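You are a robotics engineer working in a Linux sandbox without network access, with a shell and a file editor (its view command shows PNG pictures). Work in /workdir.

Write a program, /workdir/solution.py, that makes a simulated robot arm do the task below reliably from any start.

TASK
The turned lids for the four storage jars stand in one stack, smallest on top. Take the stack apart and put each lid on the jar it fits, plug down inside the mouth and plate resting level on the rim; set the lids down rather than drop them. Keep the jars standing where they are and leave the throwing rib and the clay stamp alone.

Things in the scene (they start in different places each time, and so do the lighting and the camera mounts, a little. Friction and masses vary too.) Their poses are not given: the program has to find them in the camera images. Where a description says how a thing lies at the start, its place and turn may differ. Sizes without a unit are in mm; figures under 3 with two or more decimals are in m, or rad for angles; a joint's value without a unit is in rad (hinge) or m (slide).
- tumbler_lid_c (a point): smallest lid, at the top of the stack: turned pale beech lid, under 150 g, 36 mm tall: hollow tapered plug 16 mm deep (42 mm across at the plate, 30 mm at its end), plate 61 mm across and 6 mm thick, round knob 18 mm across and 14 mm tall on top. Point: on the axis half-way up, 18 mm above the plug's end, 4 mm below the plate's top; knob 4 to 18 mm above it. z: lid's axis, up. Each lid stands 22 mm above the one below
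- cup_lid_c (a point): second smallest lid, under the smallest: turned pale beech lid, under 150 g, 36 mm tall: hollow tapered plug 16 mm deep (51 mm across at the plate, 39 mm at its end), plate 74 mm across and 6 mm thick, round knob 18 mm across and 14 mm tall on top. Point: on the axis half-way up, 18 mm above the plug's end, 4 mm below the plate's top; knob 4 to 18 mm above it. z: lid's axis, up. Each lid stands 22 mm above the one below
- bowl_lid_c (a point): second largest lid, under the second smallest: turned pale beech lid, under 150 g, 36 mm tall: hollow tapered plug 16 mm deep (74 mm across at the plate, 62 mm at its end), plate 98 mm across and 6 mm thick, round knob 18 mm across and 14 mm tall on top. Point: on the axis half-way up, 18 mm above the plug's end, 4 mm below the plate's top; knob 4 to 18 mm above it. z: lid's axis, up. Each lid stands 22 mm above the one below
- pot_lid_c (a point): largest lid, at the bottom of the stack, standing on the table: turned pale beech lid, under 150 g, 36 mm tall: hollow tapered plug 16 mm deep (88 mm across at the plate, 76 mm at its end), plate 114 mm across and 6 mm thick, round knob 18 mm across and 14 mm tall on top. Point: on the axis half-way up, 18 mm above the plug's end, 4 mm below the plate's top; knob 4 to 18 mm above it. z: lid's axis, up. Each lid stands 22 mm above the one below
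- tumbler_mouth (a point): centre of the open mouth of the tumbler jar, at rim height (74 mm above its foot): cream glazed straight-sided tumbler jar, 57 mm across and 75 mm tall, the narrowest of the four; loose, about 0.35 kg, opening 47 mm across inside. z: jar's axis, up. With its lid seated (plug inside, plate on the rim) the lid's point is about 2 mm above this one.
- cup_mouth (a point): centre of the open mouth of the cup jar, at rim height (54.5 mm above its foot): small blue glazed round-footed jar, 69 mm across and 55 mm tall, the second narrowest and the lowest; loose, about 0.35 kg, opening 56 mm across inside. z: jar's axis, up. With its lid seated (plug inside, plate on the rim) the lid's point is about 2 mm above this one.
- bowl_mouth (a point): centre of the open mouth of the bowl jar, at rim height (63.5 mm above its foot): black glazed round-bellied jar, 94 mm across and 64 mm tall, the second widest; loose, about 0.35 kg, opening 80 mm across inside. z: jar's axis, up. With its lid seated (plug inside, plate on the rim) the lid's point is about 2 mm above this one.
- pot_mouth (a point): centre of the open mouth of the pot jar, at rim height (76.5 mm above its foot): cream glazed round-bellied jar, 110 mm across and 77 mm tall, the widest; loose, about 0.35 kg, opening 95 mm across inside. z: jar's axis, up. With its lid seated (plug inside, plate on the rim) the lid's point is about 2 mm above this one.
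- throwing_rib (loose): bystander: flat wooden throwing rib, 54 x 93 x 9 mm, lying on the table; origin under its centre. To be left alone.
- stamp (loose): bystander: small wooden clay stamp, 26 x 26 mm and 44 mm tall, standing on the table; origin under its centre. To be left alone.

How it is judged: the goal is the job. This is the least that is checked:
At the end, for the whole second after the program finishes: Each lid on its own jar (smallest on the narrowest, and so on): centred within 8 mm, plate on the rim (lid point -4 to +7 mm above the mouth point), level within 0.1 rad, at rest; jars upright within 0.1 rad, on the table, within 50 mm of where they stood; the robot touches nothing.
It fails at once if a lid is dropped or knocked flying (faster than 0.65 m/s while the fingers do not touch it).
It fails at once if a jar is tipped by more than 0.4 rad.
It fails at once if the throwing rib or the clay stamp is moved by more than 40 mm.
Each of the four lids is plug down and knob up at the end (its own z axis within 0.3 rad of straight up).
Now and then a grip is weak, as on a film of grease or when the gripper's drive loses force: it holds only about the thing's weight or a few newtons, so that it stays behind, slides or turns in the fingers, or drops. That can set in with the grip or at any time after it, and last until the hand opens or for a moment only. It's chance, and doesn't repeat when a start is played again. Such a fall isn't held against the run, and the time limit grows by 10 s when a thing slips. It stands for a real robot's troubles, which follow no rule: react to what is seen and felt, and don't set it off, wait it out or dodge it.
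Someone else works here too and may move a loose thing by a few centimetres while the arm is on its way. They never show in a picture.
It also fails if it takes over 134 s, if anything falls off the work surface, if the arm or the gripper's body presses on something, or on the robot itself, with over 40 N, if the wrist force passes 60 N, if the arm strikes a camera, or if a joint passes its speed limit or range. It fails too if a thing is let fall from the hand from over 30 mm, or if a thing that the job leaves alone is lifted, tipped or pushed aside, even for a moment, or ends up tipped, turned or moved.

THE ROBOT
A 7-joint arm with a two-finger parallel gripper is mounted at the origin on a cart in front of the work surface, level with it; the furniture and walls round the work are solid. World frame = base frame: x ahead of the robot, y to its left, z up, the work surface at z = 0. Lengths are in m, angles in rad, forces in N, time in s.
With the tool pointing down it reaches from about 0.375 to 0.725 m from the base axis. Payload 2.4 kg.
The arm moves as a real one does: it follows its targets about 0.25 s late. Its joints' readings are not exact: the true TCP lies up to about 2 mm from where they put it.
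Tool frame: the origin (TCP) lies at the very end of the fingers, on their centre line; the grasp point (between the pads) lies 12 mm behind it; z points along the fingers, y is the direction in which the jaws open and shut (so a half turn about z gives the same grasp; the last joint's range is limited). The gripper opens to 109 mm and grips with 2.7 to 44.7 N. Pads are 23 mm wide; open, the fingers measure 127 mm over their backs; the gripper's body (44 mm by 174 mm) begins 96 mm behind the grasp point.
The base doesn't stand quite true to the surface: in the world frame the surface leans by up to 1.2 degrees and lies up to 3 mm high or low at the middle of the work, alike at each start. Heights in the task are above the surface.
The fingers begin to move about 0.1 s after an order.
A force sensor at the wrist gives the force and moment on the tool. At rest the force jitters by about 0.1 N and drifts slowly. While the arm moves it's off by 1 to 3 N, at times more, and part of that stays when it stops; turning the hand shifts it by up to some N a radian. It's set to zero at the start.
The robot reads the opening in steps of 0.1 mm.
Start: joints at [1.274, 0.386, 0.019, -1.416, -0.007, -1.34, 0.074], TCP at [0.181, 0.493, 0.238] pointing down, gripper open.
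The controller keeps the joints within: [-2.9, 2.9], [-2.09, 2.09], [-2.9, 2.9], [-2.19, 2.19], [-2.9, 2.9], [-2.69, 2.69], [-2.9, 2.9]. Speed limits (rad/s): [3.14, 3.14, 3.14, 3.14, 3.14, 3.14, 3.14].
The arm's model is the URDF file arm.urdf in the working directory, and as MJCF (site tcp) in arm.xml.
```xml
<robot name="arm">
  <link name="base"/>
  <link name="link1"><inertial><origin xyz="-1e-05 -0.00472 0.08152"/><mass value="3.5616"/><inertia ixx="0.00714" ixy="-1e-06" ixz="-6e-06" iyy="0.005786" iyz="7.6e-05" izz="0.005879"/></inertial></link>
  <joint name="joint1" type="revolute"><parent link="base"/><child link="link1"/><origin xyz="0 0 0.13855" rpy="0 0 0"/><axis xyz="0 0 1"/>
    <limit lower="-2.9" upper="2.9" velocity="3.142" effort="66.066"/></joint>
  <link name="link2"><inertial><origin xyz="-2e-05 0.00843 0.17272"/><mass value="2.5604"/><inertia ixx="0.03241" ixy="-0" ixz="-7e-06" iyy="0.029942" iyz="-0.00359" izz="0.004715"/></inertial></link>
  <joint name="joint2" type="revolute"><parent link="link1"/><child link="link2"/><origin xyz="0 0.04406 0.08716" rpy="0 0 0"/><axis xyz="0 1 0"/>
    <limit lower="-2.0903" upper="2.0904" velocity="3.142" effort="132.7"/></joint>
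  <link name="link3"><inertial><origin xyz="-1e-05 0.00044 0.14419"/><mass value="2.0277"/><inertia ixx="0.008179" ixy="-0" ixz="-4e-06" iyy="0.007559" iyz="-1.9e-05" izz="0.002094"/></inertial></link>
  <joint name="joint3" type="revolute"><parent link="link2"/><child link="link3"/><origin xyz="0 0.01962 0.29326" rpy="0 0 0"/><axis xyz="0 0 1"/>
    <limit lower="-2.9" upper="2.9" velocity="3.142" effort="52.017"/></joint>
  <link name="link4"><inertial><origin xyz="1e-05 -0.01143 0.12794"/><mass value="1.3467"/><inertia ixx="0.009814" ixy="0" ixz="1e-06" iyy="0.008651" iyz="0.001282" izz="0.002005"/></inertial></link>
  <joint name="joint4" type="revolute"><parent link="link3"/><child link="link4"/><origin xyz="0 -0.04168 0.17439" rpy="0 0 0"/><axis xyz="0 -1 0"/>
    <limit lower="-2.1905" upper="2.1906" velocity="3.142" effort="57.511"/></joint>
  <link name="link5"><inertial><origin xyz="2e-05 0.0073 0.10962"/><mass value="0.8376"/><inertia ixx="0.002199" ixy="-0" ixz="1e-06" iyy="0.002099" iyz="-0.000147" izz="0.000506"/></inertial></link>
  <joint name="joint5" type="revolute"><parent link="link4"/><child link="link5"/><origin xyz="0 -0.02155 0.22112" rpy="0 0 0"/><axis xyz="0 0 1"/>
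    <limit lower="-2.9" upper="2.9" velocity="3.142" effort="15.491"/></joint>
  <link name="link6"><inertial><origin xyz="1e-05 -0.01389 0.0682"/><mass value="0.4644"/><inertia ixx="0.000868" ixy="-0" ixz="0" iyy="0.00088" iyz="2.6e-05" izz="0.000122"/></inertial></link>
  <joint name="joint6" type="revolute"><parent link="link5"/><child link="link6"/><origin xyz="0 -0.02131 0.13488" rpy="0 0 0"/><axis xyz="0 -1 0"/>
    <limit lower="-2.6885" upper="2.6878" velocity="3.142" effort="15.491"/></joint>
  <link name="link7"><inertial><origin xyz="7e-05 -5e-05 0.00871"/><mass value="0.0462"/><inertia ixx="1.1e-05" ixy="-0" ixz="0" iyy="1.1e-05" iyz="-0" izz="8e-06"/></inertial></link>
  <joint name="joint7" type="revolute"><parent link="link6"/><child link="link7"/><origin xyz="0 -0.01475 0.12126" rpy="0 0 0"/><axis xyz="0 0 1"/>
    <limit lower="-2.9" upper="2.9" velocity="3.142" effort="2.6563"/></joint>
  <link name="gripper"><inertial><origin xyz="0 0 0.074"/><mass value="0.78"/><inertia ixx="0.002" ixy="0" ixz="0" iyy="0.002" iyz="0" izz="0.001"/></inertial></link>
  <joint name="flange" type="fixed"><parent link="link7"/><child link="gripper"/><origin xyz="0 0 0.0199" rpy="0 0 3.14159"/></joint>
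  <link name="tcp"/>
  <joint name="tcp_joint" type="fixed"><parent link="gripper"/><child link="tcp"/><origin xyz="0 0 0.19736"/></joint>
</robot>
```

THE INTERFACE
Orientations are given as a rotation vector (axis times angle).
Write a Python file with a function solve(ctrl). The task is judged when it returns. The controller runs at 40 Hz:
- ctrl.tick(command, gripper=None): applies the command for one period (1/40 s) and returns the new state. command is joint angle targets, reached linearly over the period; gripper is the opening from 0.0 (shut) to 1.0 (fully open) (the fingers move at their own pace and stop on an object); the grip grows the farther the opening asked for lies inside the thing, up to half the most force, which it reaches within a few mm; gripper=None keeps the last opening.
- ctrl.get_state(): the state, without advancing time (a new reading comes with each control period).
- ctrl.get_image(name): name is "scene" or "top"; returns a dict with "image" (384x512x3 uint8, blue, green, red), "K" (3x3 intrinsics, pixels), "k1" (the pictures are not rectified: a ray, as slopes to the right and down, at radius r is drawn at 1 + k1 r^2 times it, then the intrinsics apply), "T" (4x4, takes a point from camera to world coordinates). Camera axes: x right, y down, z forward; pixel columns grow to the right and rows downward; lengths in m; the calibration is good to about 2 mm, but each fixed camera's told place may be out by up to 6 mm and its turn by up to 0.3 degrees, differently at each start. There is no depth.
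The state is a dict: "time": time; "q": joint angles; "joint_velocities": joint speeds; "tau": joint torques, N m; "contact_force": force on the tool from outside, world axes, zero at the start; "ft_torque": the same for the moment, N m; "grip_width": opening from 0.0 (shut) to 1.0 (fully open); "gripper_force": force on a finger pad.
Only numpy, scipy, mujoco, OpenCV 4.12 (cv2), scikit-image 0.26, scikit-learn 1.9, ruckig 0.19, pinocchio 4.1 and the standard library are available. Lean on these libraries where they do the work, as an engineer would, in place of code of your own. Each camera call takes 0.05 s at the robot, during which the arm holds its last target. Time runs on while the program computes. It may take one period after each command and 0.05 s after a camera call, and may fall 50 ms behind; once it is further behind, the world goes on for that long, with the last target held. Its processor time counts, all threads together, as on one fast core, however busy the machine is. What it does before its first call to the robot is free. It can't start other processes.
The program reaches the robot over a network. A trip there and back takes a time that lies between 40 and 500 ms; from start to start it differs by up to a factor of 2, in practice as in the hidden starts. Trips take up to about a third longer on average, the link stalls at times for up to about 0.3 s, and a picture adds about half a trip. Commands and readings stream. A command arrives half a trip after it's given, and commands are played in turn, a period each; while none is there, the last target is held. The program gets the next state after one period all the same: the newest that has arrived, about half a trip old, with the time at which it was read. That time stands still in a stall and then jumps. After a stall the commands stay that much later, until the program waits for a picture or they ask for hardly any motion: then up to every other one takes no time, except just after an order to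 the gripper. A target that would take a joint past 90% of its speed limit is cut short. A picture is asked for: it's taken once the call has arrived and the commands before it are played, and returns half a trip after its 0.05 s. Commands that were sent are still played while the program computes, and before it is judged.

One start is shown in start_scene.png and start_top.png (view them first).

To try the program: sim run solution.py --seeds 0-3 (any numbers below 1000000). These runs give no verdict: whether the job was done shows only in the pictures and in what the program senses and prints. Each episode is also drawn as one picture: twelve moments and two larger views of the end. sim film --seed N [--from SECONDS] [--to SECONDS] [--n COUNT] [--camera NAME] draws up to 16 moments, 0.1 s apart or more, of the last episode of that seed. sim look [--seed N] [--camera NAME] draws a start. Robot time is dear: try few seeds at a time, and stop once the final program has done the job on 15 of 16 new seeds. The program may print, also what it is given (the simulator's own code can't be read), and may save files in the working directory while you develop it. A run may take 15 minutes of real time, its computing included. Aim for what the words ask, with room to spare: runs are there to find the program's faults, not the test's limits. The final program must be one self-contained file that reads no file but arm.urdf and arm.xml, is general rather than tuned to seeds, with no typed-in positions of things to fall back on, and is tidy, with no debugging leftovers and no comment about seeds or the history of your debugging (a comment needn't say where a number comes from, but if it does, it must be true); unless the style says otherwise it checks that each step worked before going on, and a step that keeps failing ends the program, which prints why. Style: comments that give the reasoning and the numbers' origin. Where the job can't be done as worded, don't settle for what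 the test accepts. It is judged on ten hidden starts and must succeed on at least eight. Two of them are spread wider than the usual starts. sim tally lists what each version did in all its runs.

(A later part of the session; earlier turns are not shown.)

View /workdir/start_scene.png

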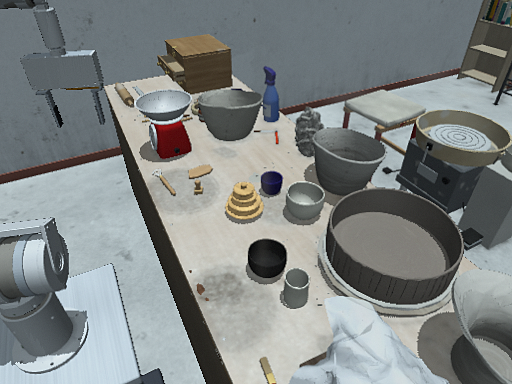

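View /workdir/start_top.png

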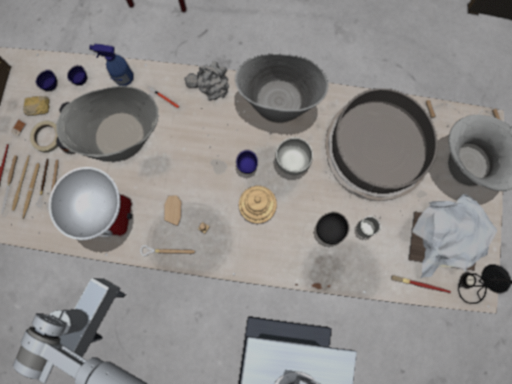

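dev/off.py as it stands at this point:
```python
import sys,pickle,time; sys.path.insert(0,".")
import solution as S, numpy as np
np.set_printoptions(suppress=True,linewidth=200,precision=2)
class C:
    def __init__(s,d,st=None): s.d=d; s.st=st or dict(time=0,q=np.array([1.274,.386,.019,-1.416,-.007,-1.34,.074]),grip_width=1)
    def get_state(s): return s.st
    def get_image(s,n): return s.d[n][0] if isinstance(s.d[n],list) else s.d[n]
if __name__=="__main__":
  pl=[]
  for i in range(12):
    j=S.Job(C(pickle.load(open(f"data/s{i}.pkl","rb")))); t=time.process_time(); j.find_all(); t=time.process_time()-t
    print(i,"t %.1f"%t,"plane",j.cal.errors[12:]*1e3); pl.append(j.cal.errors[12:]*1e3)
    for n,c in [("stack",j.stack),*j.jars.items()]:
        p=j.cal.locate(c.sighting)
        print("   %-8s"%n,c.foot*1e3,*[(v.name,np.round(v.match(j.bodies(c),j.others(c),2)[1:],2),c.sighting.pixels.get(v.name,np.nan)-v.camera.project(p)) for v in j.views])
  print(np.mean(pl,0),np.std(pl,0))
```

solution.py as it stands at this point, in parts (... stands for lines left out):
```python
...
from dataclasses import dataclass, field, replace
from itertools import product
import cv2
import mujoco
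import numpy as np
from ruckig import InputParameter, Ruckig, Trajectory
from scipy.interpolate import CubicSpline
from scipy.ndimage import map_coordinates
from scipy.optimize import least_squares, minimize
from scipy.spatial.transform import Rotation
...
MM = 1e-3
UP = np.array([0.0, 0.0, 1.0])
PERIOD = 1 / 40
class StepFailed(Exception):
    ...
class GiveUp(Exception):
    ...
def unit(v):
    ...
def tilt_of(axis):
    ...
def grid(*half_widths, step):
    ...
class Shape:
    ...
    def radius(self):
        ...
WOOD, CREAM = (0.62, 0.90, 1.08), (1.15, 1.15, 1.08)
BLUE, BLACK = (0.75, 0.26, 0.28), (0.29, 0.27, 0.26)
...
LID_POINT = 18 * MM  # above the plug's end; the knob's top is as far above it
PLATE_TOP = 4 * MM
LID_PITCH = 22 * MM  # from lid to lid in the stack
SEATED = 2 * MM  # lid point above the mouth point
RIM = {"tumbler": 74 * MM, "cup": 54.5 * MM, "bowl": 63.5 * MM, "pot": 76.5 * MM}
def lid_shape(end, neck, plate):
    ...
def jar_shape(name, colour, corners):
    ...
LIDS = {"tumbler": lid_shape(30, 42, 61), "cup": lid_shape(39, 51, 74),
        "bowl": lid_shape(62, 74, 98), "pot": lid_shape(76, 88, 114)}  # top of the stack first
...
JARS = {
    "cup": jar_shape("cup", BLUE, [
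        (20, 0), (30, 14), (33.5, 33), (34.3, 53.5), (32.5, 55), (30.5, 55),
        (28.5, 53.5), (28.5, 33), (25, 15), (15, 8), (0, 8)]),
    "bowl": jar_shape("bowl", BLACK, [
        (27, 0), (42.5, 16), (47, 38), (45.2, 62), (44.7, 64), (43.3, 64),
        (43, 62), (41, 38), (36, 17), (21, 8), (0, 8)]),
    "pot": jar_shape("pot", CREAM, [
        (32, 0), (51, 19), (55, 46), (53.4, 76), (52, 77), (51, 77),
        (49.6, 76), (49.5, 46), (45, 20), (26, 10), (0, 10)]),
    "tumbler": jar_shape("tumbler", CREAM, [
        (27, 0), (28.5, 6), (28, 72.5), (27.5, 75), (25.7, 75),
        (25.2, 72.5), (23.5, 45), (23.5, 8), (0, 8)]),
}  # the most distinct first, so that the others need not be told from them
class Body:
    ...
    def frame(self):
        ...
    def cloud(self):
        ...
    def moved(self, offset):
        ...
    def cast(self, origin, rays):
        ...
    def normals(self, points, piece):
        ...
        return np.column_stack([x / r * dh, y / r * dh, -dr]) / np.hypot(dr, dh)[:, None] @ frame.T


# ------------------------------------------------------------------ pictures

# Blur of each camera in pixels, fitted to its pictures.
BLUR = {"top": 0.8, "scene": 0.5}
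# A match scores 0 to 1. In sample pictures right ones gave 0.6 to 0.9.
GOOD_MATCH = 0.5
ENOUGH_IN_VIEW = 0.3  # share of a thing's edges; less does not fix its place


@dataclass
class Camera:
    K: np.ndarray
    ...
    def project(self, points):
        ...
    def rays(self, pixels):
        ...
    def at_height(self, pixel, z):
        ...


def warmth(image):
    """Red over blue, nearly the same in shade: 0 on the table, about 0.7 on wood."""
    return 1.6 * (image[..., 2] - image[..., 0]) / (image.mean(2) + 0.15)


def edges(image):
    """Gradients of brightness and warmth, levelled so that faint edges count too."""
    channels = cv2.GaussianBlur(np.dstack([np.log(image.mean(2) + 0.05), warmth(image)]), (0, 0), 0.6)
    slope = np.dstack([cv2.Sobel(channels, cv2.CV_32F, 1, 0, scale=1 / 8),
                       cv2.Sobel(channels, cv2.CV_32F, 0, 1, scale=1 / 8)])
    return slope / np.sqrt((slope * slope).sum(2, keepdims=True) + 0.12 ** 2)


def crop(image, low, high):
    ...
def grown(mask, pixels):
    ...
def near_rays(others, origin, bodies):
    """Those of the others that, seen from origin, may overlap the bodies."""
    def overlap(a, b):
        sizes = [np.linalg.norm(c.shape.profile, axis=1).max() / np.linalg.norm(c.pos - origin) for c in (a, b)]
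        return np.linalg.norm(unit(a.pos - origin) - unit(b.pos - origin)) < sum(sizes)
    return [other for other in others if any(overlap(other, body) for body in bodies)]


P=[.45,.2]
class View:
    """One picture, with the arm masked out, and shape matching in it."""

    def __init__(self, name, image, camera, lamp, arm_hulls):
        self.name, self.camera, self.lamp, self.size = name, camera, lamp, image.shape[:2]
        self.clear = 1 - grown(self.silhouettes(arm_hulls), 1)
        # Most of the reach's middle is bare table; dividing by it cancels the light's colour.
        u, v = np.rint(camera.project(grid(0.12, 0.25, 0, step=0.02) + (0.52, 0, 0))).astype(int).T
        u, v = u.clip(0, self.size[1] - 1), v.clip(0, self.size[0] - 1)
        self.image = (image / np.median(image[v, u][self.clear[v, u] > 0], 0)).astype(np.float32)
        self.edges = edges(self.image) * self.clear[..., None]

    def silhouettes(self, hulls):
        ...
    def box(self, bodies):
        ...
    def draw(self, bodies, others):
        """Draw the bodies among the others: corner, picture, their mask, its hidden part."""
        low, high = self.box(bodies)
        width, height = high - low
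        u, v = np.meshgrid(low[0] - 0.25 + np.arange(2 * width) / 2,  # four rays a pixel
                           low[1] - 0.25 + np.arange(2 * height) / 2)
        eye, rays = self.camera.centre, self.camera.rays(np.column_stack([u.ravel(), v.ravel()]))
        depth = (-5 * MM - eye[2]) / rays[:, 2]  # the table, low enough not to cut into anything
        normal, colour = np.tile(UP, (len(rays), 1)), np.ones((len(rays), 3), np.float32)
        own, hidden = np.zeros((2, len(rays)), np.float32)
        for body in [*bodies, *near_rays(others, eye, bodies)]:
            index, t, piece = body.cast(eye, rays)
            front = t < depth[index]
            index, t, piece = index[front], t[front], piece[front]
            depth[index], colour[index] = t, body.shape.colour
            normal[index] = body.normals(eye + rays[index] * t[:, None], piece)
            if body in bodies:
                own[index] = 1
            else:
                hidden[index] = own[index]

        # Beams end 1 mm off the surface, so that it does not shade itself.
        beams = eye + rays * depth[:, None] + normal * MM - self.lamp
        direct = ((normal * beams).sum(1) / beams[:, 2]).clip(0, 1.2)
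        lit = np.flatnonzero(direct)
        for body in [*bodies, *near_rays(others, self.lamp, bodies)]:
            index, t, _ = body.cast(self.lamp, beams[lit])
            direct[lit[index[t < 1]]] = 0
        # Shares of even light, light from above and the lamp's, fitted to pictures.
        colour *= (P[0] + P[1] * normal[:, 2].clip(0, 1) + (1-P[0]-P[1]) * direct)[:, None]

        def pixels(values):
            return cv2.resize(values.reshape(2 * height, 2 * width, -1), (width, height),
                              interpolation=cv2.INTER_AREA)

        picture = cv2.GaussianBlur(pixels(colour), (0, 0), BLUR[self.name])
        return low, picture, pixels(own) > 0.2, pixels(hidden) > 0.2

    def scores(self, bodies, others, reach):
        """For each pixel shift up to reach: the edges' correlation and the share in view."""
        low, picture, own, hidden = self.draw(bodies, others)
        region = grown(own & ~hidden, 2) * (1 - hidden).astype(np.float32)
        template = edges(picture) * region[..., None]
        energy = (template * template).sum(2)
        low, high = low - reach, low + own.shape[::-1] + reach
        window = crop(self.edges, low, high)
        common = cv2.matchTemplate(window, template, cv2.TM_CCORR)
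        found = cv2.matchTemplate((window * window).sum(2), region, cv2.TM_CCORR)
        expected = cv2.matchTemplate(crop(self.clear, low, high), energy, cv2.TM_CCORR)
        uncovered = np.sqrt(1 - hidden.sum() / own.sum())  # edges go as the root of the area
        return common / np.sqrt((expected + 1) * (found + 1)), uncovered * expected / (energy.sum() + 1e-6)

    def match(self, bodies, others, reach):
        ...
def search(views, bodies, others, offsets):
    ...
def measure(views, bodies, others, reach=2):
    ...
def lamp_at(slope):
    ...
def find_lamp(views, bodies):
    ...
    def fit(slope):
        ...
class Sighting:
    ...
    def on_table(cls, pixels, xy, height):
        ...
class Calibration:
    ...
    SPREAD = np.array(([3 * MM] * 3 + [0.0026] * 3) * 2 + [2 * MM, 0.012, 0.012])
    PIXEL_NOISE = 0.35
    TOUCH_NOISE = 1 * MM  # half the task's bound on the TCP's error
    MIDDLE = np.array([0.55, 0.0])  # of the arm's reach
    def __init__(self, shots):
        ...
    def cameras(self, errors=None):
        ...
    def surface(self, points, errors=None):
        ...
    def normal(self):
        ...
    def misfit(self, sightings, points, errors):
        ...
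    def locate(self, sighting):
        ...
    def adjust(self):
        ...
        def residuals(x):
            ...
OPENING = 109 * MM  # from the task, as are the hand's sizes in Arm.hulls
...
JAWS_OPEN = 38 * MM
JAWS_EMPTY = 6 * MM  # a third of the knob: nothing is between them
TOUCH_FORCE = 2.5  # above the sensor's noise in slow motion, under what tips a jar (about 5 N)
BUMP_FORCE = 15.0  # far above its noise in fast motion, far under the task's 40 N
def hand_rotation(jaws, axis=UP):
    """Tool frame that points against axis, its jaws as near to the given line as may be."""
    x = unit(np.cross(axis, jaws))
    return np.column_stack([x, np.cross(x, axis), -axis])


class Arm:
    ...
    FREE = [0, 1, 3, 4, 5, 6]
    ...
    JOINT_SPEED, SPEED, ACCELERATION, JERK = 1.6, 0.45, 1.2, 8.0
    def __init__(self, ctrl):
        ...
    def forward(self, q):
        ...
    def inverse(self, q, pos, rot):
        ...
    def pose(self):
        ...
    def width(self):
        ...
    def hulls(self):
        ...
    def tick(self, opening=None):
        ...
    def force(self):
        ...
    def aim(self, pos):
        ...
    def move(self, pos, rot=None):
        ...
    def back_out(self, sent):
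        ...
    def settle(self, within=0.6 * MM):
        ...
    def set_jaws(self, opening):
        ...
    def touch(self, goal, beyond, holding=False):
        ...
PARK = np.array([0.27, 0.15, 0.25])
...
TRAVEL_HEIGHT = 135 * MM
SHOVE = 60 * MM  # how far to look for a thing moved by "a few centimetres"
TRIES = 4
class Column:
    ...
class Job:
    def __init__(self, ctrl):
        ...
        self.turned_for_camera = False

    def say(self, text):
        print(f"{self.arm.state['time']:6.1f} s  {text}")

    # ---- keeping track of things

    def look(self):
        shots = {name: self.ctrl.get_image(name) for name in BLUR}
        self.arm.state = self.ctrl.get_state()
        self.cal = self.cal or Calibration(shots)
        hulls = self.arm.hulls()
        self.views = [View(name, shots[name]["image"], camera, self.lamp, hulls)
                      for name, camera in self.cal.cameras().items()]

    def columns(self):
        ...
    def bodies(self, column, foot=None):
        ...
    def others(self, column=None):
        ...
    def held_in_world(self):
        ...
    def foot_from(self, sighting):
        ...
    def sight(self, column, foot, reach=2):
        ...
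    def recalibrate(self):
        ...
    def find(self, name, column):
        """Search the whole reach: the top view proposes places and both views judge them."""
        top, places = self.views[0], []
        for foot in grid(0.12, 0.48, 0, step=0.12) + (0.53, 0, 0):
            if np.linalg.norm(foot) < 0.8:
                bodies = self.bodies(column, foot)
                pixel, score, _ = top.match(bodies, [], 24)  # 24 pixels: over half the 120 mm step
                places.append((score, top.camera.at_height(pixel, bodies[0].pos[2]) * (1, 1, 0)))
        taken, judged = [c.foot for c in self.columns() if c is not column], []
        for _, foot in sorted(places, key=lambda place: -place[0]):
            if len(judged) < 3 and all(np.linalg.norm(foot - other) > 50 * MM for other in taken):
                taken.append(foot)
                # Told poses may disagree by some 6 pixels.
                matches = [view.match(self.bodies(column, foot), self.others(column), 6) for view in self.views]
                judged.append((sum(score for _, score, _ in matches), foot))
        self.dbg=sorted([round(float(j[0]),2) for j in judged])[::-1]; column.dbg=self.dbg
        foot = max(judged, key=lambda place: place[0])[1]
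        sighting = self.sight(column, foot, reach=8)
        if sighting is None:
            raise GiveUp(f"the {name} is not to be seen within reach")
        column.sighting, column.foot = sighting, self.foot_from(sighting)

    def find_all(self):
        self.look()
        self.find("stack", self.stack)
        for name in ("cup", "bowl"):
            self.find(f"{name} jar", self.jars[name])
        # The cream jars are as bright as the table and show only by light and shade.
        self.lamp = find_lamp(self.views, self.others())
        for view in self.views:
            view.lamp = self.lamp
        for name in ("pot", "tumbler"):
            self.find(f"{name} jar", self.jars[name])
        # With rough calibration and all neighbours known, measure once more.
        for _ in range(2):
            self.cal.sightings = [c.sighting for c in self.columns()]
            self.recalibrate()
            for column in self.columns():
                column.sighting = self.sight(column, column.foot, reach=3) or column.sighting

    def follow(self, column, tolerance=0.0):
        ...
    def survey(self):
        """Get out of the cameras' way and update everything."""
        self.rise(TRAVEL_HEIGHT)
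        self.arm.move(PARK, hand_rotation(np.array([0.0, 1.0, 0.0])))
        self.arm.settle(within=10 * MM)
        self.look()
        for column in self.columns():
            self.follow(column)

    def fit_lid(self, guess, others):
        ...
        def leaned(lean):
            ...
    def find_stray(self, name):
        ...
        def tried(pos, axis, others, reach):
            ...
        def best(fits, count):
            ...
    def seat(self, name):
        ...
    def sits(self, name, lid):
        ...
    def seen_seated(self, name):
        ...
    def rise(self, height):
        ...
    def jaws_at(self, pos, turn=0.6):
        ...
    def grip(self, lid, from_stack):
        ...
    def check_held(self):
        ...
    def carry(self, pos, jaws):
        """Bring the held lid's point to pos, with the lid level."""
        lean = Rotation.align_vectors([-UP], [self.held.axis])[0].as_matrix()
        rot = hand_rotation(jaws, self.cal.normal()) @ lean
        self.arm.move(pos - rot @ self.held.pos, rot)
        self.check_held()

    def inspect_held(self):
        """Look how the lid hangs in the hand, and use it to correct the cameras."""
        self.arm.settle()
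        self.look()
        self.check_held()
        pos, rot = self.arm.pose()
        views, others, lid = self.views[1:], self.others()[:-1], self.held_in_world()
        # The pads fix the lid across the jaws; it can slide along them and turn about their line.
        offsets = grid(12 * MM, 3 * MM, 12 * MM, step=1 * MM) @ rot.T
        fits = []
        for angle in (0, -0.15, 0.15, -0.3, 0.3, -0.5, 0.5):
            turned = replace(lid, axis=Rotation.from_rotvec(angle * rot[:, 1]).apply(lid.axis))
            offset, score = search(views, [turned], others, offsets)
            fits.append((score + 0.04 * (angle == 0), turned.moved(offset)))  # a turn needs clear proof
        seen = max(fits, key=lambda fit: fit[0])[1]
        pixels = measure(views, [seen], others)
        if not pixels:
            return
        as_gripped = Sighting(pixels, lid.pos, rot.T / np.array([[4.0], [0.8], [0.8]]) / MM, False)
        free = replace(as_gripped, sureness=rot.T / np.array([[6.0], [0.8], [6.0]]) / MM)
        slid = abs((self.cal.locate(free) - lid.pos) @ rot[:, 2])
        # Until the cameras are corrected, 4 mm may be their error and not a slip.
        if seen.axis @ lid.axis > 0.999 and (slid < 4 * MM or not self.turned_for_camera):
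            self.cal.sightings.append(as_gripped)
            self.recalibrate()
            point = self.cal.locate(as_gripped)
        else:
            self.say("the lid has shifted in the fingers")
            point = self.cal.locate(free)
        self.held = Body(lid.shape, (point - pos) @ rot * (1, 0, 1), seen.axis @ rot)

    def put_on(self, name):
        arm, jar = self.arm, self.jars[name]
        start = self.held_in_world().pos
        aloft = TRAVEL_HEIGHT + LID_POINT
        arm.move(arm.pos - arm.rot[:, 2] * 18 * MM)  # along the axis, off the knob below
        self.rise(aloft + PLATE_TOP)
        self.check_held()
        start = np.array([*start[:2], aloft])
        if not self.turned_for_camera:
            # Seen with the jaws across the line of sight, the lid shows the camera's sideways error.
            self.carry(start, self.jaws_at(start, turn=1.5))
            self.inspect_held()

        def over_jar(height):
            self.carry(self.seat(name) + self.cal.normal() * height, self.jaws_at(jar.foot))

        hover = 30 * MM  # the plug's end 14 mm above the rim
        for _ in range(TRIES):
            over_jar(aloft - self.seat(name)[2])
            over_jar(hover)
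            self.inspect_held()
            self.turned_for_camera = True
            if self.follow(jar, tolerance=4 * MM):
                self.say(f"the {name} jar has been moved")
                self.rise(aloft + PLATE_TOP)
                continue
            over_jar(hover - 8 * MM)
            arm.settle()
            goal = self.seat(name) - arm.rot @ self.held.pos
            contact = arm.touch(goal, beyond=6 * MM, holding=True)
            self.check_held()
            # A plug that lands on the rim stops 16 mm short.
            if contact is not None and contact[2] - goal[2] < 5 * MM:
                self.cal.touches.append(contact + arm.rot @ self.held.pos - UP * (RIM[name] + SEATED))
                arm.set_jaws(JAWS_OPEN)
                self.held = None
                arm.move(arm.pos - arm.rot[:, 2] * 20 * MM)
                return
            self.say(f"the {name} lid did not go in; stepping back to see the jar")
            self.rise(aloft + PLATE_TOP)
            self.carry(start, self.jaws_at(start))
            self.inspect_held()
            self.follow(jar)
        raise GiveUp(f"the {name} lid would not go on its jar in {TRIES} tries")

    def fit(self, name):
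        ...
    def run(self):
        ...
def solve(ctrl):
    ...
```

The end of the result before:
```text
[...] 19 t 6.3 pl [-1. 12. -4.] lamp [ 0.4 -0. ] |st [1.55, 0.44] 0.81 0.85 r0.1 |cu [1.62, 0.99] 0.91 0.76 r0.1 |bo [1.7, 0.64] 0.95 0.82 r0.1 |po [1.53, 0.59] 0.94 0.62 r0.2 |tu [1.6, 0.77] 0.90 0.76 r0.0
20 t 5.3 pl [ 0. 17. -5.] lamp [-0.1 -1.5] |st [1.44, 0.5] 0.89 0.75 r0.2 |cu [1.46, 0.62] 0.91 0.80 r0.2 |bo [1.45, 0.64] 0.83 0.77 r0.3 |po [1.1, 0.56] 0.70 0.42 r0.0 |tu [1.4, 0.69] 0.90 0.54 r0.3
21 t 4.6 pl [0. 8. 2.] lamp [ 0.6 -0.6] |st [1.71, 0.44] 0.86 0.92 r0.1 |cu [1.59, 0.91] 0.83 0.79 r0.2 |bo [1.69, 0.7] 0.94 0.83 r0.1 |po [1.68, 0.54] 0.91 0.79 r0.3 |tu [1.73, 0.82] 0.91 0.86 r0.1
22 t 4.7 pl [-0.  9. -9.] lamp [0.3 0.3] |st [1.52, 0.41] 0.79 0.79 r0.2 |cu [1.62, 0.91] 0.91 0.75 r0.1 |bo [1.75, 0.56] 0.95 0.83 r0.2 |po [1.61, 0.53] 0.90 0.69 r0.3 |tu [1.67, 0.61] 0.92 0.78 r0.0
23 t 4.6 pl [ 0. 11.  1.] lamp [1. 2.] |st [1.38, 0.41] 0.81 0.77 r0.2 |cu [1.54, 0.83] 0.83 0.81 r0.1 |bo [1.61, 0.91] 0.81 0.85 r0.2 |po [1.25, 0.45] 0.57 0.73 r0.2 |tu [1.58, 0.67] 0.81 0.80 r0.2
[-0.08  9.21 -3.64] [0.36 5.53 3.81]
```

```bash
cd /workdir; cat > dev/fit2.py <<'E'
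import sys,pickle; sys.path[:0]=[".","dev"]
import solution as S, numpy as np
from multiprocessing import Pool
J=pickle.load(open("dev/jobs.pkl","rb"))
def f(p):
    S.P[:]=p
    a=np.array([[[v.match(j.bodies(c),j.others(c),1)[1] for v in j.views] for c in j.columns()] for j in J])
    return p,a.mean().round(3),a.mean(0).round(2).ravel(),np.percentile(a,3).round(2)
for r in Pool(4).map(f,[(a,b) for a in(.3,.38,.45,.55) for b in(0.05,.15,.25,.35)]): print(*r)
E
OMP_NUM_THREADS=1 python3 dev/fit2.py
```

```text
(0.3, 0.05) 0.806 [0.84 0.84 0.86 0.78 0.9  0.82 0.78 0.69 0.81 0.74] 0.62
(0.3, 0.15) 0.816 [0.85 0.84 0.88 0.78 0.91 0.82 0.81 0.68 0.84 0.75] 0.62
(0.3, 0.25) 0.817 [0.86 0.82 0.9  0.77 0.92 0.82 0.83 0.65 0.86 0.75] 0.59
(0.3, 0.35) 0.813 [0.85 0.79 0.9  0.77 0.93 0.81 0.84 0.64 0.86 0.74] 0.57
(0.38, 0.05) 0.811 [0.85 0.84 0.87 0.78 0.91 0.82 0.78 0.7  0.81 0.75] 0.63
(0.38, 0.15) 0.821 [0.86 0.84 0.89 0.78 0.93 0.82 0.81 0.69 0.85 0.76] 0.64
(0.38, 0.25) 0.821 [0.86 0.81 0.9  0.78 0.93 0.82 0.83 0.67 0.86 0.75] 0.61
(0.38, 0.35) 0.814 [0.85 0.78 0.9  0.77 0.94 0.81 0.84 0.64 0.86 0.74] 0.58
(0.45, 0.05) 0.813 [0.85 0.84 0.87 0.78 0.92 0.83 0.77 0.7  0.81 0.75] 0.63
(0.45, 0.15) 0.823 [0.86 0.84 0.88 0.78 0.93 0.82 0.81 0.7  0.85 0.76] 0.65
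(0.45, 0.25) 0.821 [0.85 0.8  0.89 0.78 0.94 0.82 0.83 0.67 0.86 0.76] 0.62
(0.45, 0.35) 0.811 [0.84 0.77 0.89 0.77 0.94 0.82 0.84 0.64 0.86 0.74] 0.58
(0.55, 0.05) 0.809 [0.85 0.83 0.87 0.77 0.93 0.83 0.76 0.7  0.8  0.74] 0.62
(0.55, 0.15) 0.819 [0.85 0.82 0.88 0.77 0.94 0.82 0.8  0.7  0.85 0.76] 0.66
(0.55, 0.25) 0.813 [0.84 0.77 0.88 0.77 0.94 0.82 0.83 0.67 0.86 0.75] 0.62
(0.55, 0.35) 0.797 [0.81 0.74 0.88 0.76 0.94 0.81 0.82 0.63 0.84 0.74] 0.56
```

```bash
cd /workdir; python3 - <<'E'
s=open("solution.py").read()
s=s.replace("P=[.45,.2]\n","").replace("(P[0] + P[1] * normal[:, 2].clip(0, 1) + (1-P[0]-P[1]) * direct)","(0.45 + 0.15 * normal[:, 2].clip(0, 1) + 0.4 * direct)")
s=s.replace("        self.dbg=sorted([round(float(j[0]),2) for j in judged])[::-1]; column.dbg=self.dbg\n","")
s=s.replace("right ones gave 0.6 to 0.9.\nGOOD_MATCH = 0.5","right ones gave 0.6 to 0.95 as a rule,\n# and wrong ones about 0.3.\nGOOD_MATCH = 0.45")
open("solution.py","w").write(s)
E
cat > dev/hooks.py <<'E'

# ======== development hooks
import pickle as _pk, time as _tm, copy as _cp
np.set_printoptions(suppress=True,linewidth=200,precision=1)
_D={"looks":[],"ticks":[]}
def _wrap(cls,name,after):
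    f=getattr(cls,name)
    def g(self,*a,**k):
        r=f(self,*a,**k); after(self,r,*a,**k); return r
    setattr(cls,name,g)
def _look(j,r):
    _D["looks"].append(dict(t=j.arm.state["time"],state=dict(j.arm.state),shots=dict(_S),cal=_cp.deepcopy(vars(j.cal)["errors"]),lamp=j.lamp,
      cols={n:(c.foot,len(c.parts)) for n,c in [("stack",j.stack),*j.jars.items()]},held=j.held and (j.held.pos,j.held.axis,[k for k in LIDS if LIDS[k] is j.held.shape][0])))
_S={}
_wrap(Job,"look",_look)
_wrap(Arm,"tick",lambda a,r,*x,**k:_D["ticks"].append(np.r_[a.state["time"],a.forward(a.q)[0],a.pose()[0],a.force(),a.width(),a.state["gripper_force"]]))
def _touch(a,r,goal,*x,**k): print("      %.1f touch"%a.state["time"],"held" if k.get("holding") else "pick",None if r is None else (r-goal)*1e3,"F",a.force())
_wrap(Arm,"touch",_touch)
def _insp(j,r,*a):
    v=j.views[1]; b=j.held_in_world(); m=v.match([b],j.others()[:-1],2)
    print("      %.1f held"%j.arm.state["time"],j.held.pos*1e3,"ax %.2f"%j.held.axis[0],"sc %.2f %.2f"%m[1:],"res",m[0]-v.camera.project(b.pos),"plane",j.cal.errors[12:]*1e3)
_wrap(Job,"inspect_held",_insp)
_f=Job.follow
def _follow(j,c,tolerance=0.0):
    old=c.foot; r=_f(j,c,tolerance)
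    if tolerance or np.linalg.norm(c.foot-old)>.002:
        s=j.sight(c,c.foot); n=[k for k,x in [("stack",j.stack),*j.jars.items()] if x is c][0]
        print("      follow",n,r,(c.foot-old)*1e3,s and (j.foot_from(s)-c.foot)*1e3,*["%.2f/%.2f"%v.match(j.bodies(c),j.others(c),2)[1:] for v in j.views])
    return r
Job.follow=_follow
_ft=Job.fit_lid
def _fit(j,g,o):
    r=_ft(j,g,o); print("      fit_lid",(r[0].pos-g.pos)*1e3,"tilt %.2f sc %.2f"%(tilt_of(r[0].axis),r[1])); return r
Job.fit_lid=_fit
_solve=solve
def solve(ctrl):
    class W:
        tick=staticmethod(ctrl.tick); get_state=staticmethod(ctrl.get_state)
        @staticmethod
        def get_image(n): _S[n]=ctrl.get_image(n); return _S[n]
    try: _solve(W)
    finally:
        f="/workdir/data/r_%d.pkl"%int(abs(_S["top"]["T"][0,3])*1e6); print(f); _pk.dump(_D,open(f,"wb"))
E
cat > dev/run.sh <<'E'
cd /workdir; cat solution.py dev/hooks.py > dev/dbg.py; sim run dev/dbg.py --seeds $1 | tee dev/last.log
python3 - <<'P'
import re,os
for m in re.finditer(r"seed (\d+):.*?(/workdir/data/r_\d+.pkl)",open("dev/last.log").read(),re.S):
    if os.path.exists(m[2]): os.rename(m[2],f"data/run{m[1]}.pkl")
P
E
bash dev/run.sh 0
```

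```text
seed 0: ran (17.11 s, 3.57 s of it while the program computed)
  peaks (forces smoothed over 0.04 s; joint_speed as a share of its limit): {'wrist_N': 6.69, 'joint_speed': 0.49}
  printed:
          follow stack False [0. 0. 0.] [ 0.1 -0.5  0.2] 0.00/0.00 0.57/0.95
          11.2 touch pick [ 0.4 -0.2 -1.1] F [-2.2 -1.8  3.6]
      14.1 s  tumbler lid: the arm cannot reach [0.6 0.2 0.2]
      14.5 s  tumbler lid: the arm cannot reach [0.6 0.2 0.2]
      14.9 s  tumbler lid: the arm cannot reach [0.6 0.2 0.2]
      15.3 s  tumbler lid: the arm cannot reach [0.6 0.2 0.2]
      15.8 s  tumbler lid: the arm cannot reach [0.6 0.2 0.2]
      15.8 s  stopped: the tumbler lid is still not on its jar after 5 tries
    /workdir/data/r_299254.pkl
seed 0 drawn, picture: /workdir/pics/film_26_0.png
1 run
```

```bash
cd /workdir; sed -i 's/x = unit(np.cross(axis, jaws))/x = unit(np.cross(jaws, axis))/' solution.py; bash dev/run.sh 0
```

```text
seed 0: ran (41.18 s, 4.59 s of it while the program computed)
  peaks (forces smoothed over 0.04 s; joint_speed as a share of its limit): {'wrist_N': 6.1, 'joint_speed': 0.45}
  printed:
          follow stack False [0. 0. 0.] [ 0.1 -0.6  0.2] 0.00/0.00 0.57/0.95
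          9.2 touch pick [ 0.3 -0.2 -1.1] F [ 1.2 -1.3  3.4]
      13.7 s  the lid has shifted in the fingers
          13.7 held [2.6 0.  5.3] ax 0.30 sc 0.69 0.63 res [0.4 0.1] plane [ 0.4  4.2 -1.9]
          16.7 held [ 1.6 -0.   5.2] ax 0.30 sc 0.61 0.54 res [-0.1 -0.1] plane [-0.3  3.9 -4.4]
          follow tumbler False [0. 0. 0.] [-2.  -3.2 -0.1] 0.00/-0.00 0.57/0.95
          19.0 touch held [0.6 0.3 5.8] F [ 0.9 -1.5  4.4]
      19.0 s  the tumbler lid did not go in; stepping back to see the jar
          21.5 held [2.2 0.  5.3] ax 0.30 sc 0.69 0.56 res [0.2 0.1] plane [-0.3  4.1 -4.4]
          24.4 held [ 1.9 -0.   5.2] ax 0.30 sc 0.57 0.58 res [-0.1 -0. ] plane [-0.3  4.1 -4.4]
          follow tumbler False [0. 0. 0.] [-1.8 -3.6  0. ] 0.00/-0.00 0.58/0.95
          26.8 touch held [0.5 0.2 5.8] F [-0.1 -1.2  4.2]
      26.8 s  the tumbler lid did not go in; stepping back to see the jar
          29.5 held [2.6 0.  5.3] ax 0.30 sc 0.70 0.56 res [0.1 0. ] plane [-0.3  4.2 -4.5]
          32.3 held [ 2.  -0.   5.2] ax 0.30 sc 0.56 0.58 res [-0. -0.] plane [-0.2  4.2 -4.5]
          follow tumbler True [-2.1 -4.3  0. ] [-0.7 -2.5  0. ] 0.00/-0.00 0.58/0.96
      32.3 s  the tumbler jar has been moved
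          35.0 held [ 2.  -0.   5.2] ax 0.30 sc 0.59 0.58 res [-0. -0.] plane [-0.2  4.2 -4.5]
          follow tumbler False [0. 0. 0.] [-0.4 -2.1  0. ] 0.00/-0.00 0.60/0.95
          37.1 touch held [0.5 0.9 6.3] F [ 1.6 -0.5  4. ]
      37.1 s  the tumbler lid did not go in; stepping back to see the jar
          39.5 held [2.5 0.  5.3] ax 0.30 sc 0.69 0.56 res [0.1 0.1] plane [-0.2  4.3 -4.5]
          follow tumbler True [2.3 0.8 0. ] [-0.1 -0.  -0. ] 0.00/0.00 0.65/1.00
      39.5 s  stopped: the tumbler lid would not go on its jar in 4 tries
    /workdir/data/r_299254.pkl
seed 0 drawn, picture: /workdir/pics/film_27_0.png
1 run
```

```bash
cd /workdir; cat > dev/replay.py <<'E'
import sys,pickle; sys.path[:0]=[".","dev"]
import solution as S, numpy as np, cv2
from off import C
def load(seed,k):
    L=pickle.load(open(f"data/run{seed}.pkl","rb"))["looks"][k]
    j=S.Job(C(L["shots"],L["state"])); j.cal=S.Calibration(L["shots"]); j.cal.errors=L["cal"]; j.lamp=L["lamp"]; j.look()
    for n,(foot,cnt) in L["cols"].items():
        c=j.stack if n=="stack" else j.jars[n]; c.foot=foot
        if n=="stack": c.parts=c.parts[4-cnt:]
        elif cnt==2: c.parts.insert(0,(S.LIDS[n],S.RIM[n]+S.SEATED))
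    if L["held"]: j.held=S.Body(S.LIDS[L["held"][2]],*L["held"][:2])
    return j
def panel(j,bodies,others,vi=1,h=45):
    v=j.views[vi]; c=np.rint(v.camera.project(bodies[0].pos)).astype(int)
    im=S.crop(v.image,c-h,c+h); cl=S.crop(v.clear,c-h,c+h)
    low,pic,own,hid=v.draw(bodies,others); full=np.ones((384+400,512+400,3),np.float32); full[low[1]+200:low[1]+200+own.shape[0],low[0]+200:low[0]+200+own.shape[1]]=pic
    t=S.crop(full,c-h+200,c+h+200)*cl[...,None]
    return np.vstack([cv2.resize(np.clip(a*180,0,255).astype(np.uint8),(450,450),interpolation=cv2.INTER_NEAREST) for a in(im,t)])
if __name__=="__main__":
    o=[]
    for k in sys.argv[2:]:
        j=load(sys.argv[1],int(k)); allb=j.others()
        if j.held: b=[j.held_in_world()]; o.append(panel(j,b+allb[:-1],[]))
        else: o.append(panel(j,j.bodies(j.stack),j.others(j.stack)))
    cv2.imwrite("dev/a.png",np.hstack(o))
E
python3 dev/replay.py 0 1 2 3 4
```

View /workdir/dev/a.png

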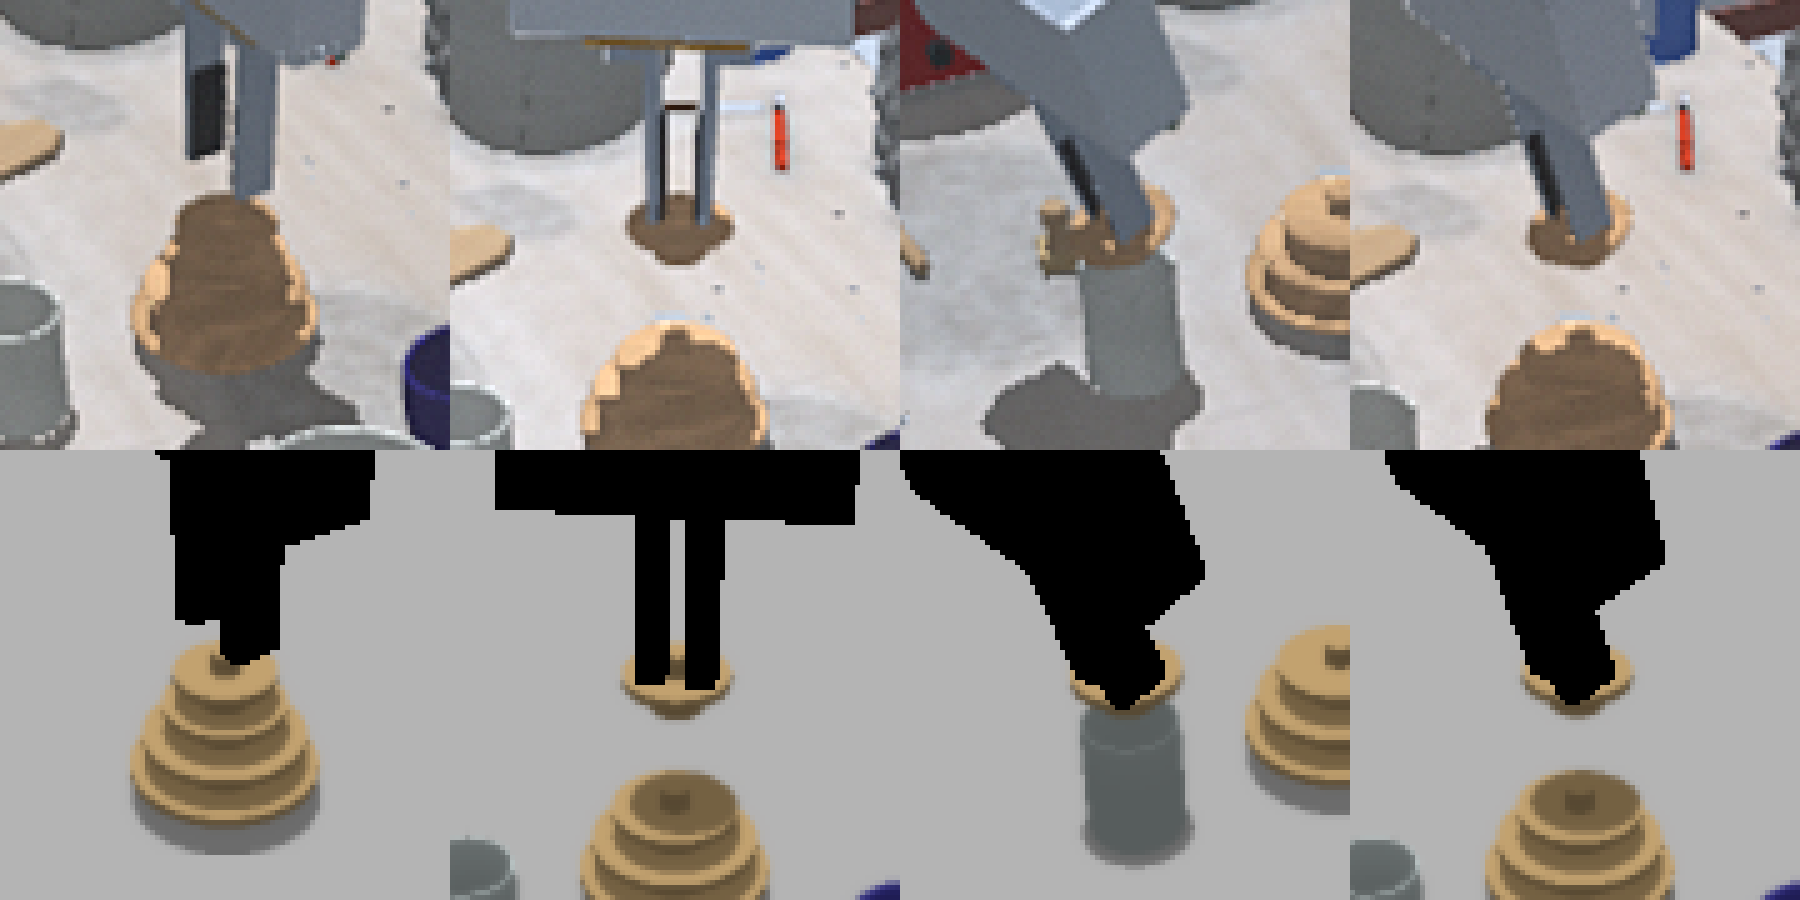

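```bash
cd /workdir; python3 - <<'E'
s=open("solution.py").read()
def rep(a,b):
    global s
    assert s.count(a)==1,(s.count(a),a)
    s=s.replace(a,b)
rep('''def edges(image):
    """Gradients of brightness and warmth, levelled so that faint edges count too."""
    channels = cv2.GaussianBlur(np.dstack([np.log(image.mean(2) + 0.05), warmth(image)]), (0, 0), 0.6)
''','''def edges(image, colour_only):
    """Gradients of warmth and brightness, levelled so that faint edges count too."""
    channels = [warmth(image)] + ([] if colour_only else [np.log(image.mean(2) + 0.05)])
    channels = cv2.GaussianBlur(np.dstack(channels), (0, 0), 0.6)
''')
rep('''    def __init__(self, name, image, camera, lamp, arm_hulls):
''','''    def __init__(self, name, image, camera, lamp, arm_hulls, under_arm):
        self.under_arm = under_arm
''')
rep("        self.edges = edges(self.image) * self.clear[..., None]\n","")
rep('''        template = edges(picture) * region[..., None]
''','''        # The arm's shadow is not drawn; in it, wood is still known by its colour.
        colour_only = self.under_arm and bodies[0].shape.colour == WOOD
        template = edges(picture, colour_only) * region[..., None]
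''')
rep('''        window = crop(self.edges, low, high)
''','''        clear = crop(self.clear, low, high)
        window = edges(crop(self.image, low, high), colour_only) * clear[..., None]
''')
rep("cv2.matchTemplate(crop(self.clear, low, high), energy","cv2.matchTemplate(clear, energy")
rep("        self.clear = 1 - grown(self.silhouettes(arm_hulls), 1)\n","        self.clear = 1 - grown(self.silhouettes(arm_hulls), 1)\n        self.clear[:2] = self.clear[-2:] = self.clear[:, :2] = self.clear[:, -2:] = 0  # the border is no edge\n")
rep("    def look(self):","    def look(self, under_arm=False):")
rep("camera, self.lamp, hulls)","camera, self.lamp, hulls, under_arm)")
rep('''            self.look()
            if not self.follow(self.stack''','''            self.look(under_arm=True)
            if not self.follow(self.stack''')
a=s.index("    def inspect_held("); b=s.index("    def put_on(")
s=s[:a]+'''    def inspect_held(self, first=False):
        """Look how the lid hangs in the hand, and use it to correct the cameras."""
        self.arm.settle()
        self.look(under_arm=True)
        self.check_held()
        pos, rot = self.arm.pose()
        views, others, lid = self.views[1:], self.others()[:-1], self.held_in_world()
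        # The pads fix the lid across the jaws; it can slide along them and turn about their line.
        # A turn does not show in the first look, which is along the pads.
        offsets = grid(12 * MM, 3 * MM, 12 * MM, step=1 * MM) @ rot.T
        fits = []
        for angle in (0,) if first else (0, -0.2, 0.2, -0.4, 0.4):
            turned = replace(lid, axis=rot @ (np.sin(angle), 0, -np.cos(angle)))
            offset, score = search(views, [turned], others, offsets)
            fits.append((score + 0.05 * (angle == 0), angle, turned.moved(offset)))  # a turn needs clear proof
        _, angle, seen = max(fits, key=lambda fit: fit[0])
        self.dbg = [round(f[0], 2) for f in fits]
        pixels = measure(views, [seen], others)
        if not pixels:
            return

        def in_hand(*spread):
            return Sighting(pixels, lid.pos, rot.T / np.array(spread)[:, None] / MM, False)

        # Along the pads the grip was aimed by camera; the fingertips felt its depth.
        sighting, slipping = in_hand(4, 0.8, 0.8), in_hand(6, 0.8, 6)
        slid = (self.cal.locate(slipping) - lid.pos) @ rot[:, 2]
        if first or (angle == 0 and slid < 4 * MM):  # less than 4 mm may be the camera's error
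            self.cal.sightings.append(sighting)
            self.recalibrate()
        else:
            self.say("the lid has shifted in the fingers")
            sighting = slipping
        self.held = Body(lid.shape, (self.cal.locate(sighting) - pos) @ rot * (1, 0, 1), seen.axis @ rot)

'''+s[b:]
rep('''            self.inspect_held()

        def over_jar''','''            self.inspect_held(first=True)
            self.turned_for_camera = True

        def over_jar''')
rep('''            self.inspect_held()
            self.turned_for_camera = True
''','''            self.inspect_held()
''')
open("solution.py","w").write(s)
h=open("dev/hooks.py").read()
h=h.replace("def _look(j,r):","def _look(j,r,under_arm=False):").replace('dict(t=j.arm','dict(under=under_arm,t=j.arm').replace("def _insp(j,r,*a):","def _insp(j,r,*a,**k):").replace('"ax %.2f"%j.held.axis[0]','"ax %.2f"%j.held.axis[0],getattr(j,"dbg",0)')
open("dev/hooks.py","w").write(h)
E
sed -i 's/; j.look()/; j.look(L.get("under",False))/' dev/replay.py
bash dev/run.sh 0
```

```text
seed 0: ran (95.87 s, 9.64 s of it while the program computed)
  peaks (forces smoothed over 0.04 s; joint_speed as a share of its limit): {'wrist_N': 10.52, 'joint_speed': 0.45}
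  printed:
          follow stack False [0. 0. 0.] [ 0.3 -0.1  0.2] 0.00/0.00 0.86/0.92
          9.7 touch pick [ 0.3 -0.2 -1.1] F [ 1.3 -1.6  3.2]
          14.3 held [0.3 0.  6. ] ax 0.00 [0.92] sc 0.89 0.74 res [ 0.1 -0. ] plane [-0.3  3.9 -3.5]
          17.0 held [-0.6 -0.   5.7] ax 0.00 [0.79, 0.73, 0.71, 0.69, 0.63] sc 0.76 0.67 res [-0.1 -0.2] plane [-0.3  4.1 -4.4]
          follow tumbler True [ 1.3 10.5 -0.1] [ 4.6 13.2 -0. ] 0.00/0.00 0.58/0.91
      17.0 s  the tumbler jar has been moved
          19.7 held [-0.7 -0.   5.6] ax -0.00 [0.81, 0.71, 0.73, 0.66, 0.62] sc 0.77 0.67 res [-0.1 -0.2] plane [-0.3  4.1 -4.6]
          follow tumbler True [ 8.5 24.3 -0.1] [ 4.1 11.  -0. ] 0.00/0.00 0.59/0.86
      19.7 s  the tumbler jar has been moved
          22.5 held [-0.2 -0.   5.5] ax -0.00 [0.87, 0.76, 0.81, 0.72, 0.71] sc 0.82 0.66 res [-0.  -0.1] plane [-0.2  4.1 -4.7]
          follow tumbler False [0. 0. 0.] None 0.00/0.00 0.32/0.95
          24.6 touch held [ 0.2  0.7 13.4] F [1.1 0.2 3. ]
      24.6 s  the tumbler lid did not go in; stepping back to see the jar
          27.2 held [-0.7  0.   5.7] ax -0.00 [0.94, 0.84, 0.82, 0.76, 0.67] sc 0.90 0.66 res [0.1 0.1] plane [-0.3  4.3 -4.6]
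          follow tumbler True [-13.9 -37.9   0.1] [ 0.  0. -0.] 0.00/0.00 0.70/1.00
          30.1 held [-1.2 -0.   5.6] ax -0.00 [0.82, 0.73, 0.71, 0.69, 0.61] sc 0.76 0.68 res [-0. -0.] plane [-0.2  4.3 -4.6]
          follow tumbler False [0. 0. 0.] [-0.3  2.3 -0. ] 0.00/0.00 0.54/0.95
          33.2 touch held [ 0.2 -0.  -0.9] F [ 1.6 -0.5  2.8]
          fit_lid [0. 0. 0.] tilt 0.06 sc 0.84
      36.4 s  the tumbler lid is on its jar
          follow stack False [0. 0. 0.] [ 0.  -0.2  0.2] 0.00/0.00 0.86/0.89
          42.1 touch pick [ 0.3 -0.1  0.3] F [ 1.2 -0.9  3.6]
          47.6 held [0.7 0.  6.1] ax 0.00 [0.95, 0.79, 0.83, 0.71, 0.7] sc 0.91 0.78 res [0.1 0.1] plane [-0.4  7.3 -5.1]
          follow cup False [0. 0. 0.] [ 0.4 -0.4 -0.1] 0.00/0.00 0.78/0.88
          50.7 touch held [0.  0.  1.4] F [ 1.2 -0.9  3.8]
          follow cup True [-1.1 -2.8  0.1] [ 0.  0. -0.] 0.88/1.00 0.86/0.99
          fit_lid [0. 0. 0.] tilt 0.08 sc 0.89
      54.5 s  the cup lid is on its jar
          follow stack False [0. 0. 0.] [ 0.3 -0.1  0.2] 0.00/0.00 0.89/0.86
          60.4 touch pick [ 0.1 -0.1  0.6] F [ 1.1 -0.7  3.6]
          66.5 held [1.  0.  4.2] ax -0.00 [0.9, 0.81, 0.78, 0.71, 0.63] sc 0.86 0.69 res [0.1 0. ] plane [ 0.4 10.  -7.7]
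          follow bowl False [0. 0. 0.] [0.9 1.2 0.1] 0.93/0.14 0.80/0.68
          69.5 touch held [-0.  -0.2 -0.5] F [ 1.  -0.7  3. ]
          follow bowl True [-0.9 -2.5 -0.1] [-0. -0.  0.] 0.89/1.00 0.79/1.00
          fit_lid [ 0.  0. -3.] tilt 0.05 sc 0.87
      72.9 s  the bowl lid is on its jar
          follow stack False [0. 0. 0.] [0.4 0.3 0.1] 0.00/0.00 0.90/0.80
          79.4 touch pick [ 0.  -0.1  0.4] F [ 1.1 -0.7  3.7]
          85.2 held [0.5 0.  4. ] ax -0.00 [0.89, 0.69, 0.67, 0.54, 0.51] sc 0.85 0.85 res [0.1 0.1] plane [ 0.2 10.7 -6.5]
          follow pot True [ 5.5 10.2 -0.2] [ 3.6  6.2 -0. ] 0.35/0.06 0.66/0.71
      85.2 s  the pot jar has been moved
          87.9 held [0.7 0.  4.1] ax 0.00 [0.92, 0.76, 0.7, 0.59, 0.52] sc 0.87 0.84 res [0.1 0.1] plane [ 0.2 10.7 -6.5]
          follow pot True [ 4.5  9.5 -0. ] [3.4 5.4 0. ] 0.24/0.08 0.56/0.72
      87.9 s  the pot jar has been moved
          90.6 held [1.  0.  4.1] ax 0.00 [0.91, 0.76, 0.74, 0.59, 0.53] sc 0.87 0.83 res [0. 0.] plane [ 0.2 10.7 -6.5]
          follow pot True [ 5.2  9.  -0. ] [5.3 5.  0. ] 0.24/0.08 0.50/0.72
      90.6 s  the pot jar has been moved
          93.5 held [ 1.1 -0.   4.1] ax -0.00 [0.91, 0.76, 0.74, 0.62, 0.58] sc 0.86 0.81 res [ 0. -0.] plane [ 0.2 10.7 -6.5]
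          follow pot True [9.1 7.9 0. ] [4.3 6.4 0. ] 0.14/0.07 0.54/0.73
      93.5 s  the pot jar has been moved
      94.5 s  stopped: the pot lid would not go on its jar in 4 tries
    /workdir/data/r_299254.pkl
seed 0 drawn, picture: /workdir/pics/film_28_0.png
1 run
```

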